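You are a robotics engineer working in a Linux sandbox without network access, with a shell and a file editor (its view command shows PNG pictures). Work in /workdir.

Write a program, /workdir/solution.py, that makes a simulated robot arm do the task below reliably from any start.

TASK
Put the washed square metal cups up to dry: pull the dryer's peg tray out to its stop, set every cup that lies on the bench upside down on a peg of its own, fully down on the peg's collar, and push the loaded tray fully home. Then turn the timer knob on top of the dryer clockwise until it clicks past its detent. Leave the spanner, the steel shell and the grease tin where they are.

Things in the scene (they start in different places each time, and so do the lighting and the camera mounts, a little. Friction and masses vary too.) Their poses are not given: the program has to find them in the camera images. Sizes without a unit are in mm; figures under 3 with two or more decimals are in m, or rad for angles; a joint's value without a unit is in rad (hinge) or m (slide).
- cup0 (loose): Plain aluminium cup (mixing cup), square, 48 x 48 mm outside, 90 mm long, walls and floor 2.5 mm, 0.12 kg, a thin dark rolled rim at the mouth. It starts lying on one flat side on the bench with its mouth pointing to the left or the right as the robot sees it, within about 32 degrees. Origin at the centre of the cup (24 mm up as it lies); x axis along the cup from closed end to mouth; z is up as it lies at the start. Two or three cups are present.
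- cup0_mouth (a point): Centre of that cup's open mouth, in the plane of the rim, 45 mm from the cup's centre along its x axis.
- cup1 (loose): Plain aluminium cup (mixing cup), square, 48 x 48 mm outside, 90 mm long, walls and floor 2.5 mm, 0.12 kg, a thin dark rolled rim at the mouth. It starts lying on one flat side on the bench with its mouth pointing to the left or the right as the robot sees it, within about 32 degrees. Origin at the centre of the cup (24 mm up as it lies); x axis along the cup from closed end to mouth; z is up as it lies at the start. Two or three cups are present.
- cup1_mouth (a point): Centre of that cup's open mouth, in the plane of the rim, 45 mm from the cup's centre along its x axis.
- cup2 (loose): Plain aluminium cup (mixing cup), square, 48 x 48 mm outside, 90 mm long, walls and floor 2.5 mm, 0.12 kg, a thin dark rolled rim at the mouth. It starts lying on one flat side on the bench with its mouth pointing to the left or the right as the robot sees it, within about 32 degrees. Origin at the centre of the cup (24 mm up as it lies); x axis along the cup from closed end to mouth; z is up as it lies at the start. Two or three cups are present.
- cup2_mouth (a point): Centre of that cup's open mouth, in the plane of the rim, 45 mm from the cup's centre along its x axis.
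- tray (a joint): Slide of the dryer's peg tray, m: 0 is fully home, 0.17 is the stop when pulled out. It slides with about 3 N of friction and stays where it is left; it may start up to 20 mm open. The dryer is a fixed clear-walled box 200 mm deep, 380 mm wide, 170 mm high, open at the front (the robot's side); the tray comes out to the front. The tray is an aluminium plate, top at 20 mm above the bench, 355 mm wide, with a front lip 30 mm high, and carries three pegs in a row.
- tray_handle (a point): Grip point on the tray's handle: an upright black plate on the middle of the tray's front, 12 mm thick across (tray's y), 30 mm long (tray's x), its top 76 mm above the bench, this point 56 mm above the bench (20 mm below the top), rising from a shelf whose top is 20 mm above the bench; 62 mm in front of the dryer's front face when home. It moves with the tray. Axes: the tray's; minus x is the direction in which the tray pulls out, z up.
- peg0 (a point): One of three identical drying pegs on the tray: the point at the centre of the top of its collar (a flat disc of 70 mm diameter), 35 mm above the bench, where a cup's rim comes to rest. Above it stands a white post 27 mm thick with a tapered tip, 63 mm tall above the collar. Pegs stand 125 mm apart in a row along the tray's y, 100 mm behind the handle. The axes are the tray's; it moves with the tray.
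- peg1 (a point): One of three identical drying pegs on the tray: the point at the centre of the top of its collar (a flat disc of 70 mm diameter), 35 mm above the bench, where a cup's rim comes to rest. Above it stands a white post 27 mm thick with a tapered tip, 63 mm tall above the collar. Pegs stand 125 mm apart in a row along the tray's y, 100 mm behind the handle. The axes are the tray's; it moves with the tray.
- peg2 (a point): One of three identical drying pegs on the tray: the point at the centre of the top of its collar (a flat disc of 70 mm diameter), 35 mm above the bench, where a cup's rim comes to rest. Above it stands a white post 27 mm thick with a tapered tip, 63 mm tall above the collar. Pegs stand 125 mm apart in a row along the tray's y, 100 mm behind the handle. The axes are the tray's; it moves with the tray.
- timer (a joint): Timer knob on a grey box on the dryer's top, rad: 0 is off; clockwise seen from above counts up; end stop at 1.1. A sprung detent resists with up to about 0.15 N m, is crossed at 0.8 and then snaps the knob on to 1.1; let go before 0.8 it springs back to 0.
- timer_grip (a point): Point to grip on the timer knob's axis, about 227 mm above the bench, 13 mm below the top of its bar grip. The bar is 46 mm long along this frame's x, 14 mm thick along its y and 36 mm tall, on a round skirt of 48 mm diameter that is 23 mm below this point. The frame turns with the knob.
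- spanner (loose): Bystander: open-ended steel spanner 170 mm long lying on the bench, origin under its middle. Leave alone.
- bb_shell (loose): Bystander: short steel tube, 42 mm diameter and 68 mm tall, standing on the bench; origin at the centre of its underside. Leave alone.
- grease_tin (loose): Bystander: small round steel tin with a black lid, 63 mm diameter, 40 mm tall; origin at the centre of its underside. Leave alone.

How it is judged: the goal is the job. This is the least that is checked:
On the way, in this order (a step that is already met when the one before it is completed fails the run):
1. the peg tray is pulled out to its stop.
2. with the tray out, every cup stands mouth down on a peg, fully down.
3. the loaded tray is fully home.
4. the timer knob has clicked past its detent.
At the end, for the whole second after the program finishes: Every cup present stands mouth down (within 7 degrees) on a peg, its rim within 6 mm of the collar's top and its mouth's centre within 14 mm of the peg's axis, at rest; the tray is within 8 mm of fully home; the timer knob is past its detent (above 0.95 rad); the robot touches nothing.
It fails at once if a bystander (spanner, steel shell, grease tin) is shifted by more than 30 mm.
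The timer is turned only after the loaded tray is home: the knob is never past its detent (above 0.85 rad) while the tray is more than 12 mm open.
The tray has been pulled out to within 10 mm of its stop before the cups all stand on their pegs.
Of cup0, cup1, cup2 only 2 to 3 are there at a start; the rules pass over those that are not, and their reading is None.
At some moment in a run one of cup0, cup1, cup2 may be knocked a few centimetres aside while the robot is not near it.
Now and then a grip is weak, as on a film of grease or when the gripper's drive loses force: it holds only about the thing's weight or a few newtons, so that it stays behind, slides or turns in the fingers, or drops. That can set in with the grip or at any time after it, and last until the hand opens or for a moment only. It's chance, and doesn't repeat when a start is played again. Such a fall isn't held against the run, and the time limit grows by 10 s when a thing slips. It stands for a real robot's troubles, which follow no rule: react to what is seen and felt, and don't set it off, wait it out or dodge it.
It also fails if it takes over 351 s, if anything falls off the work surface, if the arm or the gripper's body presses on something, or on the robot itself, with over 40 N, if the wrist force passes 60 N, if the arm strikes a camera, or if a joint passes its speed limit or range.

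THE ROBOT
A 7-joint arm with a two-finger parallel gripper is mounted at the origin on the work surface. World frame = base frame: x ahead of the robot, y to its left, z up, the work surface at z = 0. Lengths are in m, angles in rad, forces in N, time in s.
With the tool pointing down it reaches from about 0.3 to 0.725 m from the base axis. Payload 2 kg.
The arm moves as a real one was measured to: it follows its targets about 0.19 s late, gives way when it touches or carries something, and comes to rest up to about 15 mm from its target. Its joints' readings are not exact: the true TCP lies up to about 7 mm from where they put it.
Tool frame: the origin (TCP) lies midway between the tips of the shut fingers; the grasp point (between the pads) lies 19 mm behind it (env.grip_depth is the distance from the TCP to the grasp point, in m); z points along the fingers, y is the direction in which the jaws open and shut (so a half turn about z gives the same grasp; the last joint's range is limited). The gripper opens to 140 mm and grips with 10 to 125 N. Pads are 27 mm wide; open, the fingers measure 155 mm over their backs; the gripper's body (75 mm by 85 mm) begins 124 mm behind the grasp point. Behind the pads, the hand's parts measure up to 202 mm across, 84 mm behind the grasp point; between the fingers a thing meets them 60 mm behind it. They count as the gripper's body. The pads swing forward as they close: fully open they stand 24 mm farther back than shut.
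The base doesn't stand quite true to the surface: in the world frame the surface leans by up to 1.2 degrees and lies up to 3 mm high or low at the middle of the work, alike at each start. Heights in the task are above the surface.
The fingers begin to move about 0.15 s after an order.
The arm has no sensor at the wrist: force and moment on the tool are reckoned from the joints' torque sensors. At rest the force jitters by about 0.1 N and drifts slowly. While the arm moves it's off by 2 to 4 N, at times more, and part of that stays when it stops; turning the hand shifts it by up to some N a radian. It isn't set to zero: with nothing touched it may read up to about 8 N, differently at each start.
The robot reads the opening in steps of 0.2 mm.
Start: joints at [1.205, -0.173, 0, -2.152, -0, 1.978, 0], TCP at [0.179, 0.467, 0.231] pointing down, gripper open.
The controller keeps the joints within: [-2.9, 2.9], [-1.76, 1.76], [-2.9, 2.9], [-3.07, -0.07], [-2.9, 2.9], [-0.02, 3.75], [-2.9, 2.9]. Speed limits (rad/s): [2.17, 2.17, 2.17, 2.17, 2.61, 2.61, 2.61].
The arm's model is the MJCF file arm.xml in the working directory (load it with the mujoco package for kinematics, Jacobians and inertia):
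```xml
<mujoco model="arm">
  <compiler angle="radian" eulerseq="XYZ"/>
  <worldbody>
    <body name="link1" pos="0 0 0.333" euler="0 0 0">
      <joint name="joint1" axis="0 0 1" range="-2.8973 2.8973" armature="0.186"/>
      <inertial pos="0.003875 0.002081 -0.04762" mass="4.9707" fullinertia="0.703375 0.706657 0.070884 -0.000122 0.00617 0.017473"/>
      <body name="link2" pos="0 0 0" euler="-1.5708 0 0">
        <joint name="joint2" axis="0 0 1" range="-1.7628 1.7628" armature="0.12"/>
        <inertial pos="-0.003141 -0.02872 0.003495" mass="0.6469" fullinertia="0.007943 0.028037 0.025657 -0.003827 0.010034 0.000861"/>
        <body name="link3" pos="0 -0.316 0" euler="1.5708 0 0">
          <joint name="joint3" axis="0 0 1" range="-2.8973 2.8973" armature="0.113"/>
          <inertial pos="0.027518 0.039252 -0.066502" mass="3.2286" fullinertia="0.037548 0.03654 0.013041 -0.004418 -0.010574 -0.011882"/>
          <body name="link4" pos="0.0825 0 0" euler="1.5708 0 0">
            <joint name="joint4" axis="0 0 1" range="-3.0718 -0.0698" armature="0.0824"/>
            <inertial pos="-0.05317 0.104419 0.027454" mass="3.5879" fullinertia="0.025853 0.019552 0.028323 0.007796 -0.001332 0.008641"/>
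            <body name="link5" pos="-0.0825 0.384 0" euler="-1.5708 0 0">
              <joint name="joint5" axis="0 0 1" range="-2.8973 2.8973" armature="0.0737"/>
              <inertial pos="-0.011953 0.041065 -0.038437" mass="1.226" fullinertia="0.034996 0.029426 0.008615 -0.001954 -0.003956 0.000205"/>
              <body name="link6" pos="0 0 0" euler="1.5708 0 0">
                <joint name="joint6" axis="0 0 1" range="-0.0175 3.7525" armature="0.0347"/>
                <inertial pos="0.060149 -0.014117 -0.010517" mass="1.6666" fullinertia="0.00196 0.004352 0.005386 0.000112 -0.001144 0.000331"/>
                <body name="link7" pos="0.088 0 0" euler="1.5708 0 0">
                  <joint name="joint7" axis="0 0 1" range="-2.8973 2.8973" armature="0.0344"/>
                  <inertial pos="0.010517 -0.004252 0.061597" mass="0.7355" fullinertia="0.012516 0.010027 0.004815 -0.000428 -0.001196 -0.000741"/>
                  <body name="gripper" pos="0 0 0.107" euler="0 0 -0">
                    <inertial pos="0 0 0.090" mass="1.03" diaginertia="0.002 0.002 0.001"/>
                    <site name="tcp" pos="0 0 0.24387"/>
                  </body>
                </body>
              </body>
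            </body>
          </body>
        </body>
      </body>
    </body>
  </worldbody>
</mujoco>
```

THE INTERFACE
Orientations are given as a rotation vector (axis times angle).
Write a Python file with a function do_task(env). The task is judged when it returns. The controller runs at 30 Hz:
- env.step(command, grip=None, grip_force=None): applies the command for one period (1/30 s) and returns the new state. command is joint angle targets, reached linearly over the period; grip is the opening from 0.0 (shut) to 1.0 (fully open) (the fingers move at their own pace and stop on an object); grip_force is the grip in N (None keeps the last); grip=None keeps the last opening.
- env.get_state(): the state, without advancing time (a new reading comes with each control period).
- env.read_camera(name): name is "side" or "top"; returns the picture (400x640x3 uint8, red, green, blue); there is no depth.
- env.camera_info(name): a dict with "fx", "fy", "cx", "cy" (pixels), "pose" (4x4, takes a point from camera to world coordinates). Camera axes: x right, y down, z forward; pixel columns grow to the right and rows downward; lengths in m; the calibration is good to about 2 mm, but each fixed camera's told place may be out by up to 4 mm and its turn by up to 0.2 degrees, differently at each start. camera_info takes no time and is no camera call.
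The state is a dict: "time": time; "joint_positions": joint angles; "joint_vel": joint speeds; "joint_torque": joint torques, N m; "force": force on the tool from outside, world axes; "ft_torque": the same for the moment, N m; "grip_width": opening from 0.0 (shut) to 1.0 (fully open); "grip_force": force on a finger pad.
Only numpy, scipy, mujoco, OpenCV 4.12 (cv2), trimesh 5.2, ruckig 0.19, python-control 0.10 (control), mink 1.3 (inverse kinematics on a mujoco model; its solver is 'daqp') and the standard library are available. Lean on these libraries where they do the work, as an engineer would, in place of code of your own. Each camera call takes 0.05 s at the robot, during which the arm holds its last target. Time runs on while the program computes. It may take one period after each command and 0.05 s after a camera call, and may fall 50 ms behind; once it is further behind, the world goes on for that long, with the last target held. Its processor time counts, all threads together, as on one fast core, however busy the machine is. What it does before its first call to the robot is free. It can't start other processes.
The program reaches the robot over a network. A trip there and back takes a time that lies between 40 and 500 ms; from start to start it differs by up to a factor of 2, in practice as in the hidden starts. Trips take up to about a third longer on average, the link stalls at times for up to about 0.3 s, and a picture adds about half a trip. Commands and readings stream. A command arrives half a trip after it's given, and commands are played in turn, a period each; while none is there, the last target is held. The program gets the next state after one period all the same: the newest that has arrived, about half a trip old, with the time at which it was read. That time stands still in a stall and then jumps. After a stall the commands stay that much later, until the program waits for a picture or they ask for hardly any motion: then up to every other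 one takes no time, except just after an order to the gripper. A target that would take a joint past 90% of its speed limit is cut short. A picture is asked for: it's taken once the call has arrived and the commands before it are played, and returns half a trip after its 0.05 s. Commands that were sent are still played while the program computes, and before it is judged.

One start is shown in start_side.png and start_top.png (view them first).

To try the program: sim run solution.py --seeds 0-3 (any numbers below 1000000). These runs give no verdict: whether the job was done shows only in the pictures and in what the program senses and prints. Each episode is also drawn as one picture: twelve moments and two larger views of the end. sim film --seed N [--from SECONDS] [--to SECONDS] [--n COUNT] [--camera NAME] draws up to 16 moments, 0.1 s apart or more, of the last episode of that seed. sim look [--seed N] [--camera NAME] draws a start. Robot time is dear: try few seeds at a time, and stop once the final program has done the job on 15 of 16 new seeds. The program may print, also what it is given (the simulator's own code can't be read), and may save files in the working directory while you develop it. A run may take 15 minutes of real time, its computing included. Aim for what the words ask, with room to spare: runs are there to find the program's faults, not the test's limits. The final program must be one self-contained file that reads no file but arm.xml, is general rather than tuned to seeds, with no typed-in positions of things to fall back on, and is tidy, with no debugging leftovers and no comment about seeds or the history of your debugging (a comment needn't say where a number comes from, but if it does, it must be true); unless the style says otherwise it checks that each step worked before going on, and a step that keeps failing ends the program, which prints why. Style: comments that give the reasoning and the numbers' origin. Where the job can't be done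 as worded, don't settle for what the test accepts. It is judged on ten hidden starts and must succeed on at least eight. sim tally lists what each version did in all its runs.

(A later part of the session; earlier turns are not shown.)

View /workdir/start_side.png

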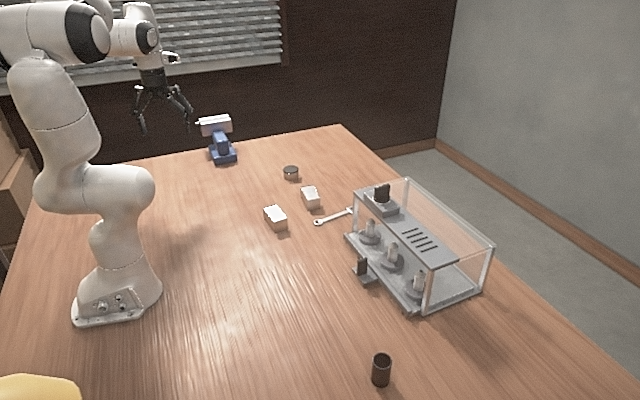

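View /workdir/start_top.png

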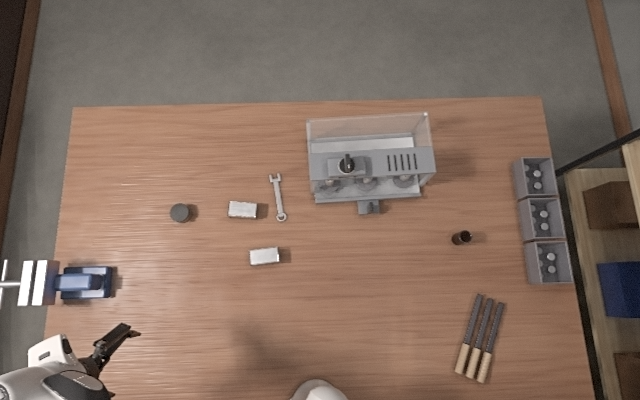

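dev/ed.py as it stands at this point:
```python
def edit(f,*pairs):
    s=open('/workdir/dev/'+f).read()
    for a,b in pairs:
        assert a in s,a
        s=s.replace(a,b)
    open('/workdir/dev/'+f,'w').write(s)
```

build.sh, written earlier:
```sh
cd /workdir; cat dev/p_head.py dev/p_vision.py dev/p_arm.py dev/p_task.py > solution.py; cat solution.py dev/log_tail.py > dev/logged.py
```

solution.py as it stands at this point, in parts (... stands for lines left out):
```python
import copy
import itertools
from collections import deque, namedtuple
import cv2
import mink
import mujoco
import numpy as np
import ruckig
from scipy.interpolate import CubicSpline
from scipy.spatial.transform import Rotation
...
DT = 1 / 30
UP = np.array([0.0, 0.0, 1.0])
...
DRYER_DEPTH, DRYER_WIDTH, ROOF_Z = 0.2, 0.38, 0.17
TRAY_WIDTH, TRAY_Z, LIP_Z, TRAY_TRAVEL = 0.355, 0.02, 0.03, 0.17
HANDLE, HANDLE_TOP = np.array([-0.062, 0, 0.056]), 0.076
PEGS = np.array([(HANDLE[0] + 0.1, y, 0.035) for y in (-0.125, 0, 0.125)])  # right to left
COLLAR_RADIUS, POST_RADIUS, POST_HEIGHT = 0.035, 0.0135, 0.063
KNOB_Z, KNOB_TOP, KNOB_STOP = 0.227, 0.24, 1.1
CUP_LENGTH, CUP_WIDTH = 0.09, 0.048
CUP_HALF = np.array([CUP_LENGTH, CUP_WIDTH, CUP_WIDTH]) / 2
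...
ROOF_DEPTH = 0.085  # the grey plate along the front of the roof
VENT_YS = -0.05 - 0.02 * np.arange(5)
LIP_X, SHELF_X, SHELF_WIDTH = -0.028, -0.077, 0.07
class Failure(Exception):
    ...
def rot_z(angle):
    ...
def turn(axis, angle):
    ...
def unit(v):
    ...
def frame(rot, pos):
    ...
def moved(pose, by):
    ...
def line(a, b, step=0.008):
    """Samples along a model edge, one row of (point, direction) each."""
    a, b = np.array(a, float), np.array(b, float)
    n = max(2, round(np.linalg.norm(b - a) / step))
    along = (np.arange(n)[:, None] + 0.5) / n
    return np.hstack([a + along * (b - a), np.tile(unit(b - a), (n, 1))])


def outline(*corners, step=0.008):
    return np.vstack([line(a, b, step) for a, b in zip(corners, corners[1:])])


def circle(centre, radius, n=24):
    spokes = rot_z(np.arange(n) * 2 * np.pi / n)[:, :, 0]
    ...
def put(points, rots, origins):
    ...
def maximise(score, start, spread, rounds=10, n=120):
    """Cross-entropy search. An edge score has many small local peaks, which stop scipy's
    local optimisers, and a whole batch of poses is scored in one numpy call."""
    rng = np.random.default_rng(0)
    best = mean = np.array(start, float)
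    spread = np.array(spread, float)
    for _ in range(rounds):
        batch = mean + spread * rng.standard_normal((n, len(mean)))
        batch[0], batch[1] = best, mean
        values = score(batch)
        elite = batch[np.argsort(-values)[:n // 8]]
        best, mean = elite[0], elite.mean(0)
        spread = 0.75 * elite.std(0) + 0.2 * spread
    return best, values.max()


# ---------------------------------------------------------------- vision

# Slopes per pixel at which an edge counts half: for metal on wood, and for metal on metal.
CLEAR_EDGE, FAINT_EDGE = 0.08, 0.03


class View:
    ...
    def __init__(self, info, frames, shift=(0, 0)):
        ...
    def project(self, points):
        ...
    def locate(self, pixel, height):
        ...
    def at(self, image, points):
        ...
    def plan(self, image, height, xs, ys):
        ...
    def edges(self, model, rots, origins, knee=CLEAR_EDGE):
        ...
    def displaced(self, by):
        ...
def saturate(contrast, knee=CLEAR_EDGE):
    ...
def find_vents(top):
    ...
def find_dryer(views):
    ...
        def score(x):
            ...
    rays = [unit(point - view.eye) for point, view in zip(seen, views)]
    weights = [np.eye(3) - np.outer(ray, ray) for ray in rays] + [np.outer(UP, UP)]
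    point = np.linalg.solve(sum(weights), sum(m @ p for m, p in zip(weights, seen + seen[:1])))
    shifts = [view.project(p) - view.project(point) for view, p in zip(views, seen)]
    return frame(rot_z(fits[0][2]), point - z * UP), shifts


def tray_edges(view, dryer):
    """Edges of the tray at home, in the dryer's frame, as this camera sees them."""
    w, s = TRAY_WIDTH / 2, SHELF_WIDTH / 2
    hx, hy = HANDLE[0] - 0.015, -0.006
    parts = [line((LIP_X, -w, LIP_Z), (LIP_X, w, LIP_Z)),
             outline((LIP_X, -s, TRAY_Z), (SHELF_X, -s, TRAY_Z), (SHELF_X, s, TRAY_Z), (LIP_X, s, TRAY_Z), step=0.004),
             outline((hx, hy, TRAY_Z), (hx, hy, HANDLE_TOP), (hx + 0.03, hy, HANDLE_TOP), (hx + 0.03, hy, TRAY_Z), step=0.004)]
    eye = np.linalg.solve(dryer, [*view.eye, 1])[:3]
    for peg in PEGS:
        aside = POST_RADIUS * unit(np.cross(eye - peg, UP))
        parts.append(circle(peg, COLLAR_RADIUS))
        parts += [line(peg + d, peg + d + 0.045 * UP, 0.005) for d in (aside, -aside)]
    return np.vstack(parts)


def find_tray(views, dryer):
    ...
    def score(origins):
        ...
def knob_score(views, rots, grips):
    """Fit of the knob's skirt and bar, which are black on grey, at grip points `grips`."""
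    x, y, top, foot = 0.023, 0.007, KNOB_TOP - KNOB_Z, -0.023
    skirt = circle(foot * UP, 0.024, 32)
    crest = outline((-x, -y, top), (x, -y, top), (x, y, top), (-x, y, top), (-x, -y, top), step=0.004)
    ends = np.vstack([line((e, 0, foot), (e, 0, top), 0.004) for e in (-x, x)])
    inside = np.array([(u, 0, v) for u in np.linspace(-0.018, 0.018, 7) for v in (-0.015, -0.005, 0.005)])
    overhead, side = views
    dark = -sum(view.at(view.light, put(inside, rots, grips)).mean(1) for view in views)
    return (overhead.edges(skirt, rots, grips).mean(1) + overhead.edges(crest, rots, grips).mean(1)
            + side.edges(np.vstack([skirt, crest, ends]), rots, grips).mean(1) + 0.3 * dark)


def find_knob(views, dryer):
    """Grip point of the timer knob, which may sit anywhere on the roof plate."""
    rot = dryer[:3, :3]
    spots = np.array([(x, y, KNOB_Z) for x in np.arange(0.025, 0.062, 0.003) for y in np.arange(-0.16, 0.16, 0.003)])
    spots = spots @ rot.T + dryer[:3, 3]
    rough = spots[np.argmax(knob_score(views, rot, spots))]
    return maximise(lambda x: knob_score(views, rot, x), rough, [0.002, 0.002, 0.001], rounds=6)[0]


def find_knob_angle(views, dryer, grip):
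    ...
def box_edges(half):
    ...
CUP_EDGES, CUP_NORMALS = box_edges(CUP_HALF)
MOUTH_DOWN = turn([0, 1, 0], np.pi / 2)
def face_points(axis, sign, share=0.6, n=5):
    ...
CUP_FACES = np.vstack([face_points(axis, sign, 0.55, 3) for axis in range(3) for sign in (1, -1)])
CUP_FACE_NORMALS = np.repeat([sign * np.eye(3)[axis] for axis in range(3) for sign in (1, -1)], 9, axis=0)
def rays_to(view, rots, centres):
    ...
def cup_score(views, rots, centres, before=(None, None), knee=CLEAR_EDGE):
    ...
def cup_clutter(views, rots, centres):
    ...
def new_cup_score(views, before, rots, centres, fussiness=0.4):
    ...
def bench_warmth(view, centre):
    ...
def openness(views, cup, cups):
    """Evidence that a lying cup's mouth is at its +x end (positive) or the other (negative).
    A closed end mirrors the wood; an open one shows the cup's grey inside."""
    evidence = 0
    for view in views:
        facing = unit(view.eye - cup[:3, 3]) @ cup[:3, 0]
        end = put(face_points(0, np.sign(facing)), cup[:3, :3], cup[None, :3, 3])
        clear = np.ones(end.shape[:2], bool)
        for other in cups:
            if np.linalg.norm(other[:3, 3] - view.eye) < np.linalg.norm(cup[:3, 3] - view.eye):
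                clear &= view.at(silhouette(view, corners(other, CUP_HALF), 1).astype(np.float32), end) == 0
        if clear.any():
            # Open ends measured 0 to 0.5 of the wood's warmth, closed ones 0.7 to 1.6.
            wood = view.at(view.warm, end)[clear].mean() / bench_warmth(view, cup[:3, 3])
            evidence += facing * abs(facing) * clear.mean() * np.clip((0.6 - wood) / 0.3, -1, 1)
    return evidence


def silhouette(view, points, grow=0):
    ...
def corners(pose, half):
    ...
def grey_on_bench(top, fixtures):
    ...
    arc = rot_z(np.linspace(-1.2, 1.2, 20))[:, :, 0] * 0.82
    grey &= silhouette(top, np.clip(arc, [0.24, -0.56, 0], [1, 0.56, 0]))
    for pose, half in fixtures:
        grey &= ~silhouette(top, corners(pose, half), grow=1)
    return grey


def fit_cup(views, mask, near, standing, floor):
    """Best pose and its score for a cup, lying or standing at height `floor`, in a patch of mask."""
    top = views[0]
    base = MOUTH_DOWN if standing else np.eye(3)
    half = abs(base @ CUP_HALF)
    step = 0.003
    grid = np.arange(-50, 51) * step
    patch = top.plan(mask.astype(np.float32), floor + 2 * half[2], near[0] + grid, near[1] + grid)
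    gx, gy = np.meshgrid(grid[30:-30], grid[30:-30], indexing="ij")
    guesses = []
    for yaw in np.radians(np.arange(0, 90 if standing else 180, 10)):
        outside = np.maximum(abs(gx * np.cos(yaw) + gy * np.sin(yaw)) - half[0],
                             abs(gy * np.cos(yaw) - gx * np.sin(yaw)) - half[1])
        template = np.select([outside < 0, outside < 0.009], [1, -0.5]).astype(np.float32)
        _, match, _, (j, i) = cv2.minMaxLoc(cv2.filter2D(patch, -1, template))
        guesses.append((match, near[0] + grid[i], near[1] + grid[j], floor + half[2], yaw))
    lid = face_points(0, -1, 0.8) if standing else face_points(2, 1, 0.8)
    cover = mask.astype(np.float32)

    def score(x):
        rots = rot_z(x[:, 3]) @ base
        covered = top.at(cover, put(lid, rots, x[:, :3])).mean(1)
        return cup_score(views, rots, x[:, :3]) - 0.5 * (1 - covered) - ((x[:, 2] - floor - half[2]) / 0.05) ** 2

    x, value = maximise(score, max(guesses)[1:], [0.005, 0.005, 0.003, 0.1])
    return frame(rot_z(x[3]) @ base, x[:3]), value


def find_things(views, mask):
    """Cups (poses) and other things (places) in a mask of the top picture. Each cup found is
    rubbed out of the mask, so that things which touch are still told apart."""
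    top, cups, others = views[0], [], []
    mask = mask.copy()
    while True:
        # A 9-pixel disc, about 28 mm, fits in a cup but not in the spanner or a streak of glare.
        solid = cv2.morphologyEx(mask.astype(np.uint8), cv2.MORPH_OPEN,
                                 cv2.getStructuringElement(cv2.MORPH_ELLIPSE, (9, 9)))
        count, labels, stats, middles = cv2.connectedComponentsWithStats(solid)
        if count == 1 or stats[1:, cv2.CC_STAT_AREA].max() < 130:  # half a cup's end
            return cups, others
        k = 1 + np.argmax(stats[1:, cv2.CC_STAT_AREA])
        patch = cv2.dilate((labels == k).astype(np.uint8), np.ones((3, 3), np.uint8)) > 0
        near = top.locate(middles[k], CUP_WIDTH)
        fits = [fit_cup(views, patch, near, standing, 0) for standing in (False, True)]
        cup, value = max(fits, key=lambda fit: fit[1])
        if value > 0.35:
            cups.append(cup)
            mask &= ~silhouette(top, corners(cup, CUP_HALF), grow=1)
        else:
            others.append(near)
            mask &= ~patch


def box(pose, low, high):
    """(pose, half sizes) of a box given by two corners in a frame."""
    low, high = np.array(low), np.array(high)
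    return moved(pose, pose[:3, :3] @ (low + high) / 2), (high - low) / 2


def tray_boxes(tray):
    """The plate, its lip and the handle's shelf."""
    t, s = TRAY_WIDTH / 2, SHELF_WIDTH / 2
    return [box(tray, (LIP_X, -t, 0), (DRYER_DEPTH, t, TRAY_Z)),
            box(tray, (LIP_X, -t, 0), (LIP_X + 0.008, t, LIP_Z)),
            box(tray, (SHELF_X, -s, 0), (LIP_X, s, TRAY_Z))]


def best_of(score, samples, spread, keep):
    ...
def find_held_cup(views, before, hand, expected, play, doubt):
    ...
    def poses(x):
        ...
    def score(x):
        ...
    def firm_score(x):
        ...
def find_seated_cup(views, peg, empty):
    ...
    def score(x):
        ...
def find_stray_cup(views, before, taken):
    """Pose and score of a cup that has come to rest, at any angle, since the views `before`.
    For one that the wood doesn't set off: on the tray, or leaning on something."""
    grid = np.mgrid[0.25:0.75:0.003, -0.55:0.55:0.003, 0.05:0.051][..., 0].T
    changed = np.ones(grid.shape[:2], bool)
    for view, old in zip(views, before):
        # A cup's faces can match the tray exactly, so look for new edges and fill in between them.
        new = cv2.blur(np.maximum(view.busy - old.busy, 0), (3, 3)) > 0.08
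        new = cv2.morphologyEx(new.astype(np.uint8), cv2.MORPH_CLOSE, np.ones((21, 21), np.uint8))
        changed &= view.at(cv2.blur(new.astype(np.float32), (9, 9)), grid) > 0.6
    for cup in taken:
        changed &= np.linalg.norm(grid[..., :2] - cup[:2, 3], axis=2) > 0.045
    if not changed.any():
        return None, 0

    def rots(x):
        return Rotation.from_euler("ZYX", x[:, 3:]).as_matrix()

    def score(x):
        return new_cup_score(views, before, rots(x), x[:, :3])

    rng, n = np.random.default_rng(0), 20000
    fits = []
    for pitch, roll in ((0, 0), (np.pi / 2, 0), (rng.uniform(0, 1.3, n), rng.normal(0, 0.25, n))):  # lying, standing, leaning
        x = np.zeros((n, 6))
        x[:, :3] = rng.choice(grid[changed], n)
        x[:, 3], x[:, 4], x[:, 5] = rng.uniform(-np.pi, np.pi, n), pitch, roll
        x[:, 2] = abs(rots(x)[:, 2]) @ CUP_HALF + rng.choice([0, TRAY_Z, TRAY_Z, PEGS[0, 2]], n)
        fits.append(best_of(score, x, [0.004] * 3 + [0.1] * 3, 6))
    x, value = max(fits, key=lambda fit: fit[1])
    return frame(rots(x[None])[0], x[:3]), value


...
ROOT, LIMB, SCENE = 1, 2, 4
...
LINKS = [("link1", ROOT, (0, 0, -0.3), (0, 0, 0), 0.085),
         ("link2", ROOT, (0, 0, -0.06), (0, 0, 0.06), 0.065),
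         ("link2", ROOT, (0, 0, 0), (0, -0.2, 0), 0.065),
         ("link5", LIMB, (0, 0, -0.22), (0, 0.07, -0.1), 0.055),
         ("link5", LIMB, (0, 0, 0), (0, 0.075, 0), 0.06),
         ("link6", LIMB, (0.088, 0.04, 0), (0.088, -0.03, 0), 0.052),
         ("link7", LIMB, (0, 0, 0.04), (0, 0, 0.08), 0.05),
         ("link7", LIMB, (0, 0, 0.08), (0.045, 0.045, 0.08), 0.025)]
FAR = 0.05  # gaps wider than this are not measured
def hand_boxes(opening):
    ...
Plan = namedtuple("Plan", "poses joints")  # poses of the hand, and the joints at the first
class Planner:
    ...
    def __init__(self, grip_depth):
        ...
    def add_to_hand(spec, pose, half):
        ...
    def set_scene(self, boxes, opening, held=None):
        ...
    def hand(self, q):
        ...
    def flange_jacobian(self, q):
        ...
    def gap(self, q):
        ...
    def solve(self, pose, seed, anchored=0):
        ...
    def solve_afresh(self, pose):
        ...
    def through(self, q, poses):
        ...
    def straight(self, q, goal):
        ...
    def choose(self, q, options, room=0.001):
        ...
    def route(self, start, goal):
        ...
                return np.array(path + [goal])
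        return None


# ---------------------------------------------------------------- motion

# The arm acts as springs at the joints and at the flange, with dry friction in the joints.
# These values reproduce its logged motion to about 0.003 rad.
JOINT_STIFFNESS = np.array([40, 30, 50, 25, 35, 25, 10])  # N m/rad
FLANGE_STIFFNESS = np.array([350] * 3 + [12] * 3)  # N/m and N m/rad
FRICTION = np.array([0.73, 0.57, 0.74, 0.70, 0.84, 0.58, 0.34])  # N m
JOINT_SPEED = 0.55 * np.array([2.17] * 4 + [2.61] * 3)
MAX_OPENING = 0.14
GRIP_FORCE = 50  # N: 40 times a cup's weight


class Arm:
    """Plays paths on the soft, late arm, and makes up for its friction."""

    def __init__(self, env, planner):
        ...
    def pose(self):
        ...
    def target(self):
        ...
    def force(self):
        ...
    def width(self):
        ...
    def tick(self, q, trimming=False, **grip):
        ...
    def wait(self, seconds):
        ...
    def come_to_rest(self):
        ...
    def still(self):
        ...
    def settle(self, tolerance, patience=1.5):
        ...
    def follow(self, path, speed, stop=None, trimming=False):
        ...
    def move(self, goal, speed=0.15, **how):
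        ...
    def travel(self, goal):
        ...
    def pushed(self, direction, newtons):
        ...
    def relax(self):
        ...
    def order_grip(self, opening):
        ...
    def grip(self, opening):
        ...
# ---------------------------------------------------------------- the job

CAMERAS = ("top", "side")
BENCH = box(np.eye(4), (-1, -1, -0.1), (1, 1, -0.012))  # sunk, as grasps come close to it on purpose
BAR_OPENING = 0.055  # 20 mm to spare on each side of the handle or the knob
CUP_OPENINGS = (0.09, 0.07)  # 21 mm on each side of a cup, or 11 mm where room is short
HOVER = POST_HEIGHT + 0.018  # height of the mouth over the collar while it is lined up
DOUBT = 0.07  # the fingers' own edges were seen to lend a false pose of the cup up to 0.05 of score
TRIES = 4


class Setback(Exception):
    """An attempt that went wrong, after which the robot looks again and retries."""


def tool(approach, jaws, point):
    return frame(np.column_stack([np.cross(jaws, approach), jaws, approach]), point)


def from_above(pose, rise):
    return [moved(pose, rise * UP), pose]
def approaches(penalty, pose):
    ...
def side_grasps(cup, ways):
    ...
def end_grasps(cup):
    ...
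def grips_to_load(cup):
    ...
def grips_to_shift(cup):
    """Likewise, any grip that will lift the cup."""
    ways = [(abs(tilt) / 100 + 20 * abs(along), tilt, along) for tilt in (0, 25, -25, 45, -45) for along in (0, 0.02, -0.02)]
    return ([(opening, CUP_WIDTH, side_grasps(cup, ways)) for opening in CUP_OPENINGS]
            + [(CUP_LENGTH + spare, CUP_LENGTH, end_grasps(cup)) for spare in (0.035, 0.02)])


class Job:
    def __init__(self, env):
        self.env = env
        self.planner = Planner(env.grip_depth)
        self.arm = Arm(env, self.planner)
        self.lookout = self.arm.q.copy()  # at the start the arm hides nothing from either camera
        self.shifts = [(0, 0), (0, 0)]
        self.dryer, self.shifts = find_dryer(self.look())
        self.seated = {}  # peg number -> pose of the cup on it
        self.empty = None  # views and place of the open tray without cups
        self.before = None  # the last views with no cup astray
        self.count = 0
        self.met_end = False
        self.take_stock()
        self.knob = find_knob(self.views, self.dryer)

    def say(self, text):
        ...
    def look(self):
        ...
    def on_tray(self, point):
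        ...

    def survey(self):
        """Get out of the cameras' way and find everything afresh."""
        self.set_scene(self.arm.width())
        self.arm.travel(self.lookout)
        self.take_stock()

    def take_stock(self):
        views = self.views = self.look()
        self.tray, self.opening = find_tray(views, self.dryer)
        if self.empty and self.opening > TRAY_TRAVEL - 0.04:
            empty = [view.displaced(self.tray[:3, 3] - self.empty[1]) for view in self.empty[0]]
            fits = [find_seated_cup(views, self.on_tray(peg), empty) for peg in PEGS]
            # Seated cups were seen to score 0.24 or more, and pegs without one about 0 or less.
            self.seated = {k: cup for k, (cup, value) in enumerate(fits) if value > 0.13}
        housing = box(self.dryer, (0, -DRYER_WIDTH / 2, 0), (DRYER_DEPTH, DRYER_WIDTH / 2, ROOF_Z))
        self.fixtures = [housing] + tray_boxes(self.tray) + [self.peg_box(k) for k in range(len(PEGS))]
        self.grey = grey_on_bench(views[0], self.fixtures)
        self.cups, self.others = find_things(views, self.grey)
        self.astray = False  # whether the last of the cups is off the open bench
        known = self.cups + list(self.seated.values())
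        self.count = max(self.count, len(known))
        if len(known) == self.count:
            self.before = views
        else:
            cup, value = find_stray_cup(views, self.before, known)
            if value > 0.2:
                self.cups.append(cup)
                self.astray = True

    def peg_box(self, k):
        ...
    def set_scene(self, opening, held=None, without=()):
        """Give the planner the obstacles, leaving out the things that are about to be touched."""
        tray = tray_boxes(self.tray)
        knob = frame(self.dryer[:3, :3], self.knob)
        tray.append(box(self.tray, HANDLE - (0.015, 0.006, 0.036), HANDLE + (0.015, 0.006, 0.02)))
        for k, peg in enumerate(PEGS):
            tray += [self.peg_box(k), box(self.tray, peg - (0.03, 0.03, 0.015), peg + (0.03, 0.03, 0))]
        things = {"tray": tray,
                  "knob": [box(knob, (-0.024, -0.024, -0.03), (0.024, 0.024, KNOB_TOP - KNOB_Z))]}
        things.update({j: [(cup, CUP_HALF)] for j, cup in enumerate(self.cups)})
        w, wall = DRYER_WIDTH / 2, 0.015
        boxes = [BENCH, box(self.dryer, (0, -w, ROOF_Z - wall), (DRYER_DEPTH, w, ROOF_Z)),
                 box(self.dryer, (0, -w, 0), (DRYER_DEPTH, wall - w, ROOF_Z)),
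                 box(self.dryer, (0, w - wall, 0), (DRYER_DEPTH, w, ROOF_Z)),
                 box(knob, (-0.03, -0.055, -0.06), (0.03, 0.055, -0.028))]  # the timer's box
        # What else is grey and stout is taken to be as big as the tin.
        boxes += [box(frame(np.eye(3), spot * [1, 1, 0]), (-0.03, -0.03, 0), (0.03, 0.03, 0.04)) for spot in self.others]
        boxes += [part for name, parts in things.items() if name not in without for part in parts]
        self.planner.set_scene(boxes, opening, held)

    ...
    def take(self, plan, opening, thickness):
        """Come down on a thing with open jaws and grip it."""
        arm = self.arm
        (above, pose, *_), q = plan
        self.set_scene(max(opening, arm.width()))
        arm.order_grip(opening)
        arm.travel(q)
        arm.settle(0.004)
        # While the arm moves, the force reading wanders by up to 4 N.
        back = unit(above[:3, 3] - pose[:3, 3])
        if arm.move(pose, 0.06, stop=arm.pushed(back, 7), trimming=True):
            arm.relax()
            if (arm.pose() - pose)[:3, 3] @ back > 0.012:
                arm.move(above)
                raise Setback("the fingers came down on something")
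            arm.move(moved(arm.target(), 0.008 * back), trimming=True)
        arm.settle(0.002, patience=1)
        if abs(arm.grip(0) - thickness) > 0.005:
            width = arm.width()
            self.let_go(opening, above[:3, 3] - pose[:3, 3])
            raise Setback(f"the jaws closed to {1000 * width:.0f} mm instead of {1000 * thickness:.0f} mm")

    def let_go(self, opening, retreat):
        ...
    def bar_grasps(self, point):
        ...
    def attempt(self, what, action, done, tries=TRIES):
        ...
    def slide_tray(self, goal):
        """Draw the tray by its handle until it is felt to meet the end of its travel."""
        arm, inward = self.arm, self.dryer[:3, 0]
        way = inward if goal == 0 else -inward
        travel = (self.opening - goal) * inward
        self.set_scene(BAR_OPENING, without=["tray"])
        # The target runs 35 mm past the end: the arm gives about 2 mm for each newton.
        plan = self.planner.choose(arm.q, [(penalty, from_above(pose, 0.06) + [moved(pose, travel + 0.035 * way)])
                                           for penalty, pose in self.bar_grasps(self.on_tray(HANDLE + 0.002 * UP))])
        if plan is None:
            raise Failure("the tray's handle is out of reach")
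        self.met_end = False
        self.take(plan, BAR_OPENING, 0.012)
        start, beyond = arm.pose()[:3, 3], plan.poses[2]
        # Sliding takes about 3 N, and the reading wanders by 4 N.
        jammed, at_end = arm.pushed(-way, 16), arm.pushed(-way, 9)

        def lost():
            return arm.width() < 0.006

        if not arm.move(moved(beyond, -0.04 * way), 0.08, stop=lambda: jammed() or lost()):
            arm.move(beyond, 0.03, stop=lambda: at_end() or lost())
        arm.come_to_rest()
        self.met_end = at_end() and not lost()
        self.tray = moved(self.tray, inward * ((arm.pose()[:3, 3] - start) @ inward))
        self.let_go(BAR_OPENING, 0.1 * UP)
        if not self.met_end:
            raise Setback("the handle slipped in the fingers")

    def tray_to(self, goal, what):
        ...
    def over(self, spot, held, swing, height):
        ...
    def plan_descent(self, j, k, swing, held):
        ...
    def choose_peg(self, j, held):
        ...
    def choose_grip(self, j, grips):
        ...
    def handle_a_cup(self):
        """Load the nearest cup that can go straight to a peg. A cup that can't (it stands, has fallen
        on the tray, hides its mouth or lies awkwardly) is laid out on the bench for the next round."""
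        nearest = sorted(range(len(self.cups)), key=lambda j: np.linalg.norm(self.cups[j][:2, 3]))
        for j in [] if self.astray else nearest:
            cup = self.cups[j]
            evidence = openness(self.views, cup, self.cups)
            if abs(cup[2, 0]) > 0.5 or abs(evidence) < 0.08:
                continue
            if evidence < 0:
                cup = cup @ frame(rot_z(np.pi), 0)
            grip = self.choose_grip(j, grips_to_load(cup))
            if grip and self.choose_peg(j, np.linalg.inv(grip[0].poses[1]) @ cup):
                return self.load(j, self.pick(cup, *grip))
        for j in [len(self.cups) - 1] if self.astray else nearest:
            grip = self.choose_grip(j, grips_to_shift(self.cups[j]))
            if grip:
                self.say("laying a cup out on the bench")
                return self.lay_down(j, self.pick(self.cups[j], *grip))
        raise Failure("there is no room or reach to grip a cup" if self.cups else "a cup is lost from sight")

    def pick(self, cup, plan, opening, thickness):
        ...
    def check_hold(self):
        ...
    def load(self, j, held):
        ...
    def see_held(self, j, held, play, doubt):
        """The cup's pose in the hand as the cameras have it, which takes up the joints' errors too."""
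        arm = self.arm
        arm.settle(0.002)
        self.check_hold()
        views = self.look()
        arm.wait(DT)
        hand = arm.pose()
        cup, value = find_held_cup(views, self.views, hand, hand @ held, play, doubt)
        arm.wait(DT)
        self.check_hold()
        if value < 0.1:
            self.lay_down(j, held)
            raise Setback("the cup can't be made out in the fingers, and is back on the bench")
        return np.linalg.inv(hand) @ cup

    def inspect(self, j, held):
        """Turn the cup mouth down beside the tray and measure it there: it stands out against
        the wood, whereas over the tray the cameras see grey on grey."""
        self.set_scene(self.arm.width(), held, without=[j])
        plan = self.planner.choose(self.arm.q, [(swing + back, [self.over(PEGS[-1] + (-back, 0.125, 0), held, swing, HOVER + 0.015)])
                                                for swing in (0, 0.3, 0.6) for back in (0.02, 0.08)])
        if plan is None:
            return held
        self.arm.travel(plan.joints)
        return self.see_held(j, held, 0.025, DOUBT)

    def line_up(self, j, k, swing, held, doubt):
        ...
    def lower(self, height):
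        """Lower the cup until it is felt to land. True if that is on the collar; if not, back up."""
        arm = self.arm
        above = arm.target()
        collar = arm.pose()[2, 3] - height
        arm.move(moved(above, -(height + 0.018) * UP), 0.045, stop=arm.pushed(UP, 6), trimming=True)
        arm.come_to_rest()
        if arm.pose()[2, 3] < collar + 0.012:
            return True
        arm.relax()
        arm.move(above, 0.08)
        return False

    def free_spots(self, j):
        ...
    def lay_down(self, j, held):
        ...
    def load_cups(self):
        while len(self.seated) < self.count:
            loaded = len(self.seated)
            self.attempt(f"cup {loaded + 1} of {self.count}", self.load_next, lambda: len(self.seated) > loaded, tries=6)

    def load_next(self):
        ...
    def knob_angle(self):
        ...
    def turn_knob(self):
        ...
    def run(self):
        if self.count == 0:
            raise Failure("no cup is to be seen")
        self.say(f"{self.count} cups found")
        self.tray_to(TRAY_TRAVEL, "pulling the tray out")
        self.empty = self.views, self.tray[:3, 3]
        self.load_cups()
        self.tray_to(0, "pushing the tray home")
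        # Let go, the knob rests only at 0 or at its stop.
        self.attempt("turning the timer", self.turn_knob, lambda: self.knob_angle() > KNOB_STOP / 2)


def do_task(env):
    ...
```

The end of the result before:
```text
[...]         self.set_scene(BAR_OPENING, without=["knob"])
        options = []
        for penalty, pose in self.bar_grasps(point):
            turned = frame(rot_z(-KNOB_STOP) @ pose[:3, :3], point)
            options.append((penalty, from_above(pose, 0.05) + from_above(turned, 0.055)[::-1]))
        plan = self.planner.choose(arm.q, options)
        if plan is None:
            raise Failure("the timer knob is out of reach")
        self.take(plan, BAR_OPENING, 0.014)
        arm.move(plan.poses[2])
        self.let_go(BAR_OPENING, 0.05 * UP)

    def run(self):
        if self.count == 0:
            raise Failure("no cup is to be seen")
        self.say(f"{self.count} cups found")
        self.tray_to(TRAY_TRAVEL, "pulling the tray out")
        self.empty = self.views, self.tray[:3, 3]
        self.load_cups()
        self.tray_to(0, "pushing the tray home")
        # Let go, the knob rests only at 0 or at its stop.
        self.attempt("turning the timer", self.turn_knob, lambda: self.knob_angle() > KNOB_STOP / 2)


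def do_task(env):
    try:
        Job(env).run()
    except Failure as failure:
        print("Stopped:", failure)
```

```bash
cd /workdir; python - <<'E'
import sys,re; sys.path.insert(0,'dev')
from ed import edit
s=open('dev/p_head.py').read()
open('dev/p_head.py','w').write('''"""Put the washed cups on the dryer's pegs, push the tray home and start the timer.

Things are found by fitting their known edges to both cameras' pictures. A cup is gripped with the
hand tilted, so that it can be turned mouth down without regripping; it is then measured in the
fingers, steered over its peg by the cameras and lowered by feel. After every step the arm moves
out of view and the whole scene is looked at again: that checks the step, and finds cups that
were knocked aside or dropped. Lengths are in m, angles in rad unless said otherwise.
"""

'''+s)
s=open('dev/p_vision.py').read()
def cut(name):
    global s
    m=re.search(r'def %s\(.*?\n\n\n'%name,s,re.S); s=s.replace(m.group(0),''); return m.group(0)
box,corners,best=cut('box'),cut('corners'),cut('best_of')
s=s.replace('def line(',box+corners.replace('half):\n','half):\n',1)+'def line(',1)
s=s.replace('# ---------------------------------------------------------------- vision',best+'# ---------------------------------------------------------------- vision')
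tb=cut('tray_boxes'); s=s.replace('def tray_edges',tb+'def tray_edges')
open('dev/p_vision.py','w').write(s)
edit('p_vision.py',("def outline(*corners, step","def outline(*points, step"),("zip(corners, corners[1:])","zip(points, points[1:])"),
("which stop scipy's\n    local optimisers,","which would trap\n    a local optimiser,"),
("which may sit anywhere on the roof plate.","searched for over the whole roof plate."),
("# Open ends measured 0 to 0.5 of the wood's warmth, closed ones 0.7 to 1.6.","# From the side, open ends measured up to 0.5 of the wood's warmth, closed ones about 0.7 or more."),
("near, standing, floor):","near, standing):"),("lying or standing at height `floor`,","lying or standing on the bench,"),("floor + 2 * half[2]","2 * half[2]"),("floor + half[2]","half[2]"),("x[:, 2] - floor - half[2]","x[:, 2] - half[2]"),("near, standing, 0)","near, standing)"),
("        if value > 0.35:\n","        if value > 0.35:  # lying cups were seen to score 0.4 or more, the tin under 0.3\n"),
("    dark = -sum(","    dark = -sum("),("hx, hy = HANDLE[0] - 0.015, -0.006","x0, x1, y = HANDLE[0] - 0.015, HANDLE[0] + 0.015, -0.006  # the handle's right face"),
("outline((hx, hy, TRAY_Z), (hx, hy, HANDLE_TOP), (hx + 0.03, hy, HANDLE_TOP), (hx + 0.03, hy, TRAY_Z), step=0.004)","outline((x0, y, TRAY_Z), (x0, y, HANDLE_TOP), (x1, y, HANDLE_TOP), (x1, y, TRAY_Z), step=0.004)"),
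("    for pitch, roll in ((0, 0), (np.pi / 2, 0), (rng.uniform(0, 1.3, n), rng.normal(0, 0.25, n))):  # lying, standing, leaning\n","    # Lying, standing or leaning, with its lowest corner on the bench, the tray or a collar.\n    for pitch, roll in ((0, 0), (np.pi / 2, 0), (rng.uniform(0, 1.3, n), rng.normal(0, 0.25, n))):\n"),
("    ends = np.vstack","    ends = np.vstack"))
edit('p_arm.py',("These values reproduce its logged motion to about 0.003 rad.","A model with these values reproduces its logged motion to a few thousandths of a radian."),("# N: 40 times","# N: about 40 times"))
edit('p_task.py',("gives about 2 mm for each newton","gives 1 to 2 mm for each newton"),
("lend a false pose of the cup up to 0.05 of score","lend a false pose of the cup up to about 0.05 of score"),
("        # While the arm moves, the force reading wanders by up to 4 N.\n        back = unit(above[:3, 3] - pose[:3, 3])\n","        back = unit(above[:3, 3] - pose[:3, 3])\n        # While the arm moves, the force reading wanders by up to 4 N. A touch near the end of the\n        # way is the surface under the thing; an earlier one means that the thing has moved.\n"),
("        self.count = 0\n        self.met_end = False\n","        self.count = 0  # the most cups seen at once\n        self.met_end = False  # whether the tray's last slide was felt to reach its end\n"),
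("    def take_stock(self):\n","    def take_stock(self):\n        \"\"\"Find the tray, the seated and the loose cups, and search for a cup that is missing.\"\"\"\n"),
("        self.astray = False  # whether the last of the cups is off the open bench","        self.astray = False  # whether the last of self.cups is one that had to be searched for"),
('''        tray = tray_boxes(self.tray)
        knob = frame(self.dryer[:3, :3], self.knob)
        tray.append(box(self.tray, HANDLE - (0.015, 0.006, 0.036), HANDLE + (0.015, 0.006, 0.02)))
''','''        knob = frame(self.dryer[:3, :3], self.knob)
        tray = tray_boxes(self.tray) + [box(self.tray, HANDLE - (0.015, 0.006, 0.036), HANDLE + (0.015, 0.006, 0.02))]
'''),
("        w, wall = DRYER_WIDTH / 2, 0.015\n","        w, wall = DRYER_WIDTH / 2, 0.015  # the roof and the side walls, their thickness a generous guess\n"),
("        boxes += [box(frame(np.eye(3), spot * [1, 1, 0]), (-0.03, -0.03, 0), (0.03, 0.03, 0.04)) for spot in self.others]","        boxes += [box(np.eye(4), (x - 0.03, y - 0.03, 0), (x + 0.03, y + 0.03, 0.04)) for x, y, _ in self.others]"),
("    ways = [(abs(tilt) / 100 + 20 * abs(along), tilt, along) for tilt","    ways = [(abs(tilt) / 100 + 20 * abs(along), tilt, along)\n            for tilt"),
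('''        plan = self.planner.choose(self.arm.q, [(swing + back, [self.over(PEGS[-1] + (-back, 0.125, 0), held, swing, HOVER + 0.015)])
                                                for swing in (0, 0.3, 0.6) for back in (0.02, 0.08)])
''','''        options = [(swing + back, [self.over(PEGS[-1] + (-back, 0.125, 0), held, swing, HOVER + 0.015)])
                   for swing in (0, 0.3, 0.6) for back in (0.02, 0.08)]
        plan = self.planner.choose(self.arm.q, options)
'''),
("        return self.see_held(j, held, 0.025, DOUBT)","        # The errors of cameras and joints, at the grasp and here, were seen to add up to about 20 mm.\n        return self.see_held(j, held, 0.025, DOUBT)"),
("            if abs(cup[2, 0]) > 0.5 or abs(evidence) < 0.08:","            if abs(cup[2, 0]) > 0.5 or abs(evidence) < 0.08:  # it stands, or no camera looks into an end"),
("                return self.load(j, self.pick","                self.say(f\"loading the cup at {place_of(cup)}\")\n                return self.load(j, self.pick"),
('self.say("laying a cup out on the bench")','self.say(f"laying the cup at {place_of(self.cups[j])} out on the bench")'),
('self.say(f"{self.count} cups found")','self.say("cups lie at " + ", ".join(map(place_of, self.cups)))'),
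("def tool(approach",'def place_of(pose):\n    return f"({pose[0, 3]:.2f}, {pose[1, 3]:.2f})"\n\n\ndef tool(approach'),
("        views = self.look()\n        arm.wait(DT)\n","        views = self.look()\n        arm.wait(DT)  # for a fresh reading\n"),
("        return np.linalg.inv(hand) @ cup\n","""        seen = np.linalg.inv(hand) @ cup
        if seen[:3, 0] @ held[:3, 0] < np.cos(0.02):
            self.say("the cup seems to have turned in the fingers")
        return seen
"""),
("        if arm.pose()[2, 3] < collar + 0.012:","        if arm.pose()[2, 3] < collar + 0.012:  # a cup that catches on the tip stays some 50 mm higher"),
("self.knob_angle() > KNOB_STOP / 2)\n","""self.knob_angle() > KNOB_STOP / 2)
        self.say(f"finished: {len(self.seated)} cups on pegs, tray seen {1000 * self.opening:.0f} mm open, "
                 f"knob seen at {self.knob_angle():.1f} rad")
"""),
('            self.attempt(f"cup {loaded + 1} of {self.count}", self.load_next, lambda: len(self.seated) > loaded, tries=6)','            # More tries than elsewhere, as laying a cup out takes one.\n            self.attempt(f"cup {loaded + 1} of {self.count}", self.load_next, lambda: len(self.seated) > loaded, 6)'))
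E
sh dev/build.sh; awk 'length>120{print FILENAME": "FNR}' solution.py; grep -n "print(" solution.py; OMP_NUM_THREADS=1 python dev/fake.py any 4 | cut -c1-130 | grep -ciE "fail|error"; md5sum solution.py; sim run solution.py --seeds 100-103
```

```text
955:        print(f"{self.arm.state['time']:5.1f} s  {text}")
1354:        print("Stopped:", failure)
0
e43cbdf92dc2e857423fca3d7cb5d7fa  solution.py
seed 100: ran (108.89 s, 2.31 s of it while the program computed)
  peaks (forces smoothed over 0.04 s; joint_speed as a share of its limit): {'wrist_N': 22.15, 'joint_speed': 0.57}
  printed:
      0.0 s  cups lie at (0.43, 0.37), (0.45, 0.16)
     19.3 s  pulling the tray out: done
     19.3 s  loading the cup at (0.45, 0.16)
     48.6 s  cup 1 of 2: done
     48.6 s  loading the cup at (0.46, 0.38)
     74.1 s  cup 2 of 2: done
     92.4 s  pushing the tray home: done
    106.6 s  turning the timer: done
    106.6 s  finished: 2 cups on pegs, tray seen -0 mm open, knob seen at 1.2 rad
seed 101: ran (117.49 s, 2.89 s of it while the program computed)
  peaks (forces smoothed over 0.04 s; joint_speed as a share of its limit): {'wrist_N': 15.16, 'joint_speed': 0.56}
  printed:
      0.0 s  cups lie at (0.47, 0.17), (0.59, 0.28)
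     20.0 s  pulling the tray out: done
     20.0 s  loading the cup at (0.47, 0.17)
     50.5 s  cup 1 of 2: done
     50.5 s  loading the cup at (0.59, 0.28)
     80.8 s  cup 2 of 2: done
     99.6 s  pushing the tray home: done
    115.0 s  turning the timer: done
    115.0 s  finished: 2 cups on pegs, tray seen -1 mm open, knob seen at 1.2 rad
seed 102: ran (137.52 s, 3.82 s of it while the program computed)
  peaks (forces smoothed over 0.04 s; joint_speed as a share of its limit): {'wrist_N': 22.07, 'joint_speed': 0.56}
  printed:
      0.0 s  cups lie at (0.43, 0.32), (0.45, 0.18), (0.61, 0.29)
     19.1 s  pulling the tray out: done
     19.1 s  loading the cup at (0.45, 0.18)
     49.5 s  cup 1 of 3: done
     49.5 s  loading the cup at (0.43, 0.32)
     77.5 s  cup 2 of 3: done
     77.5 s  loading the cup at (0.64, 0.31)
    102.5 s  cup 3 of 3: done
    120.8 s  pushing the tray home: done
    135.2 s  turning the timer: done
    135.2 s  finished: 3 cups on pegs, tray seen 2 mm open, knob seen at 1.1 rad
seed 103: ran (115.02 s, 2.37 s of it while the program computed)
  peaks (forces smoothed over 0.04 s; joint_speed as a share of its limit): {'wrist_N': 16.25, 'joint_speed': 0.57}
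  printed:
      0.0 s  cups lie at (0.44, 0.35), (0.42, 0.15)
     20.2 s  pulling the tray out: done
     20.2 s  loading the cup at (0.42, 0.15)
     51.2 s  cup 1 of 2: done
     51.2 s  loading the cup at (0.45, 0.31)
     65.8 s  the cup seems to have turned in the fingers
     78.5 s  cup 2 of 2: done
     97.3 s  pushing the tray home: done
    112.5 s  turning the timer: done
    112.5 s  finished: 2 cups on pegs, tray seen 1 mm open, knob seen at 1.1 rad
seed 100 drawn, picture: /workdir/pics/film_44_100.png
seed 101 drawn, picture: /workdir/pics/film_44_101.png
seed 102 drawn, picture: /workdir/pics/film_44_102.png
seed 103 drawn, picture: /workdir/pics/film_44_103.png
4 run
```

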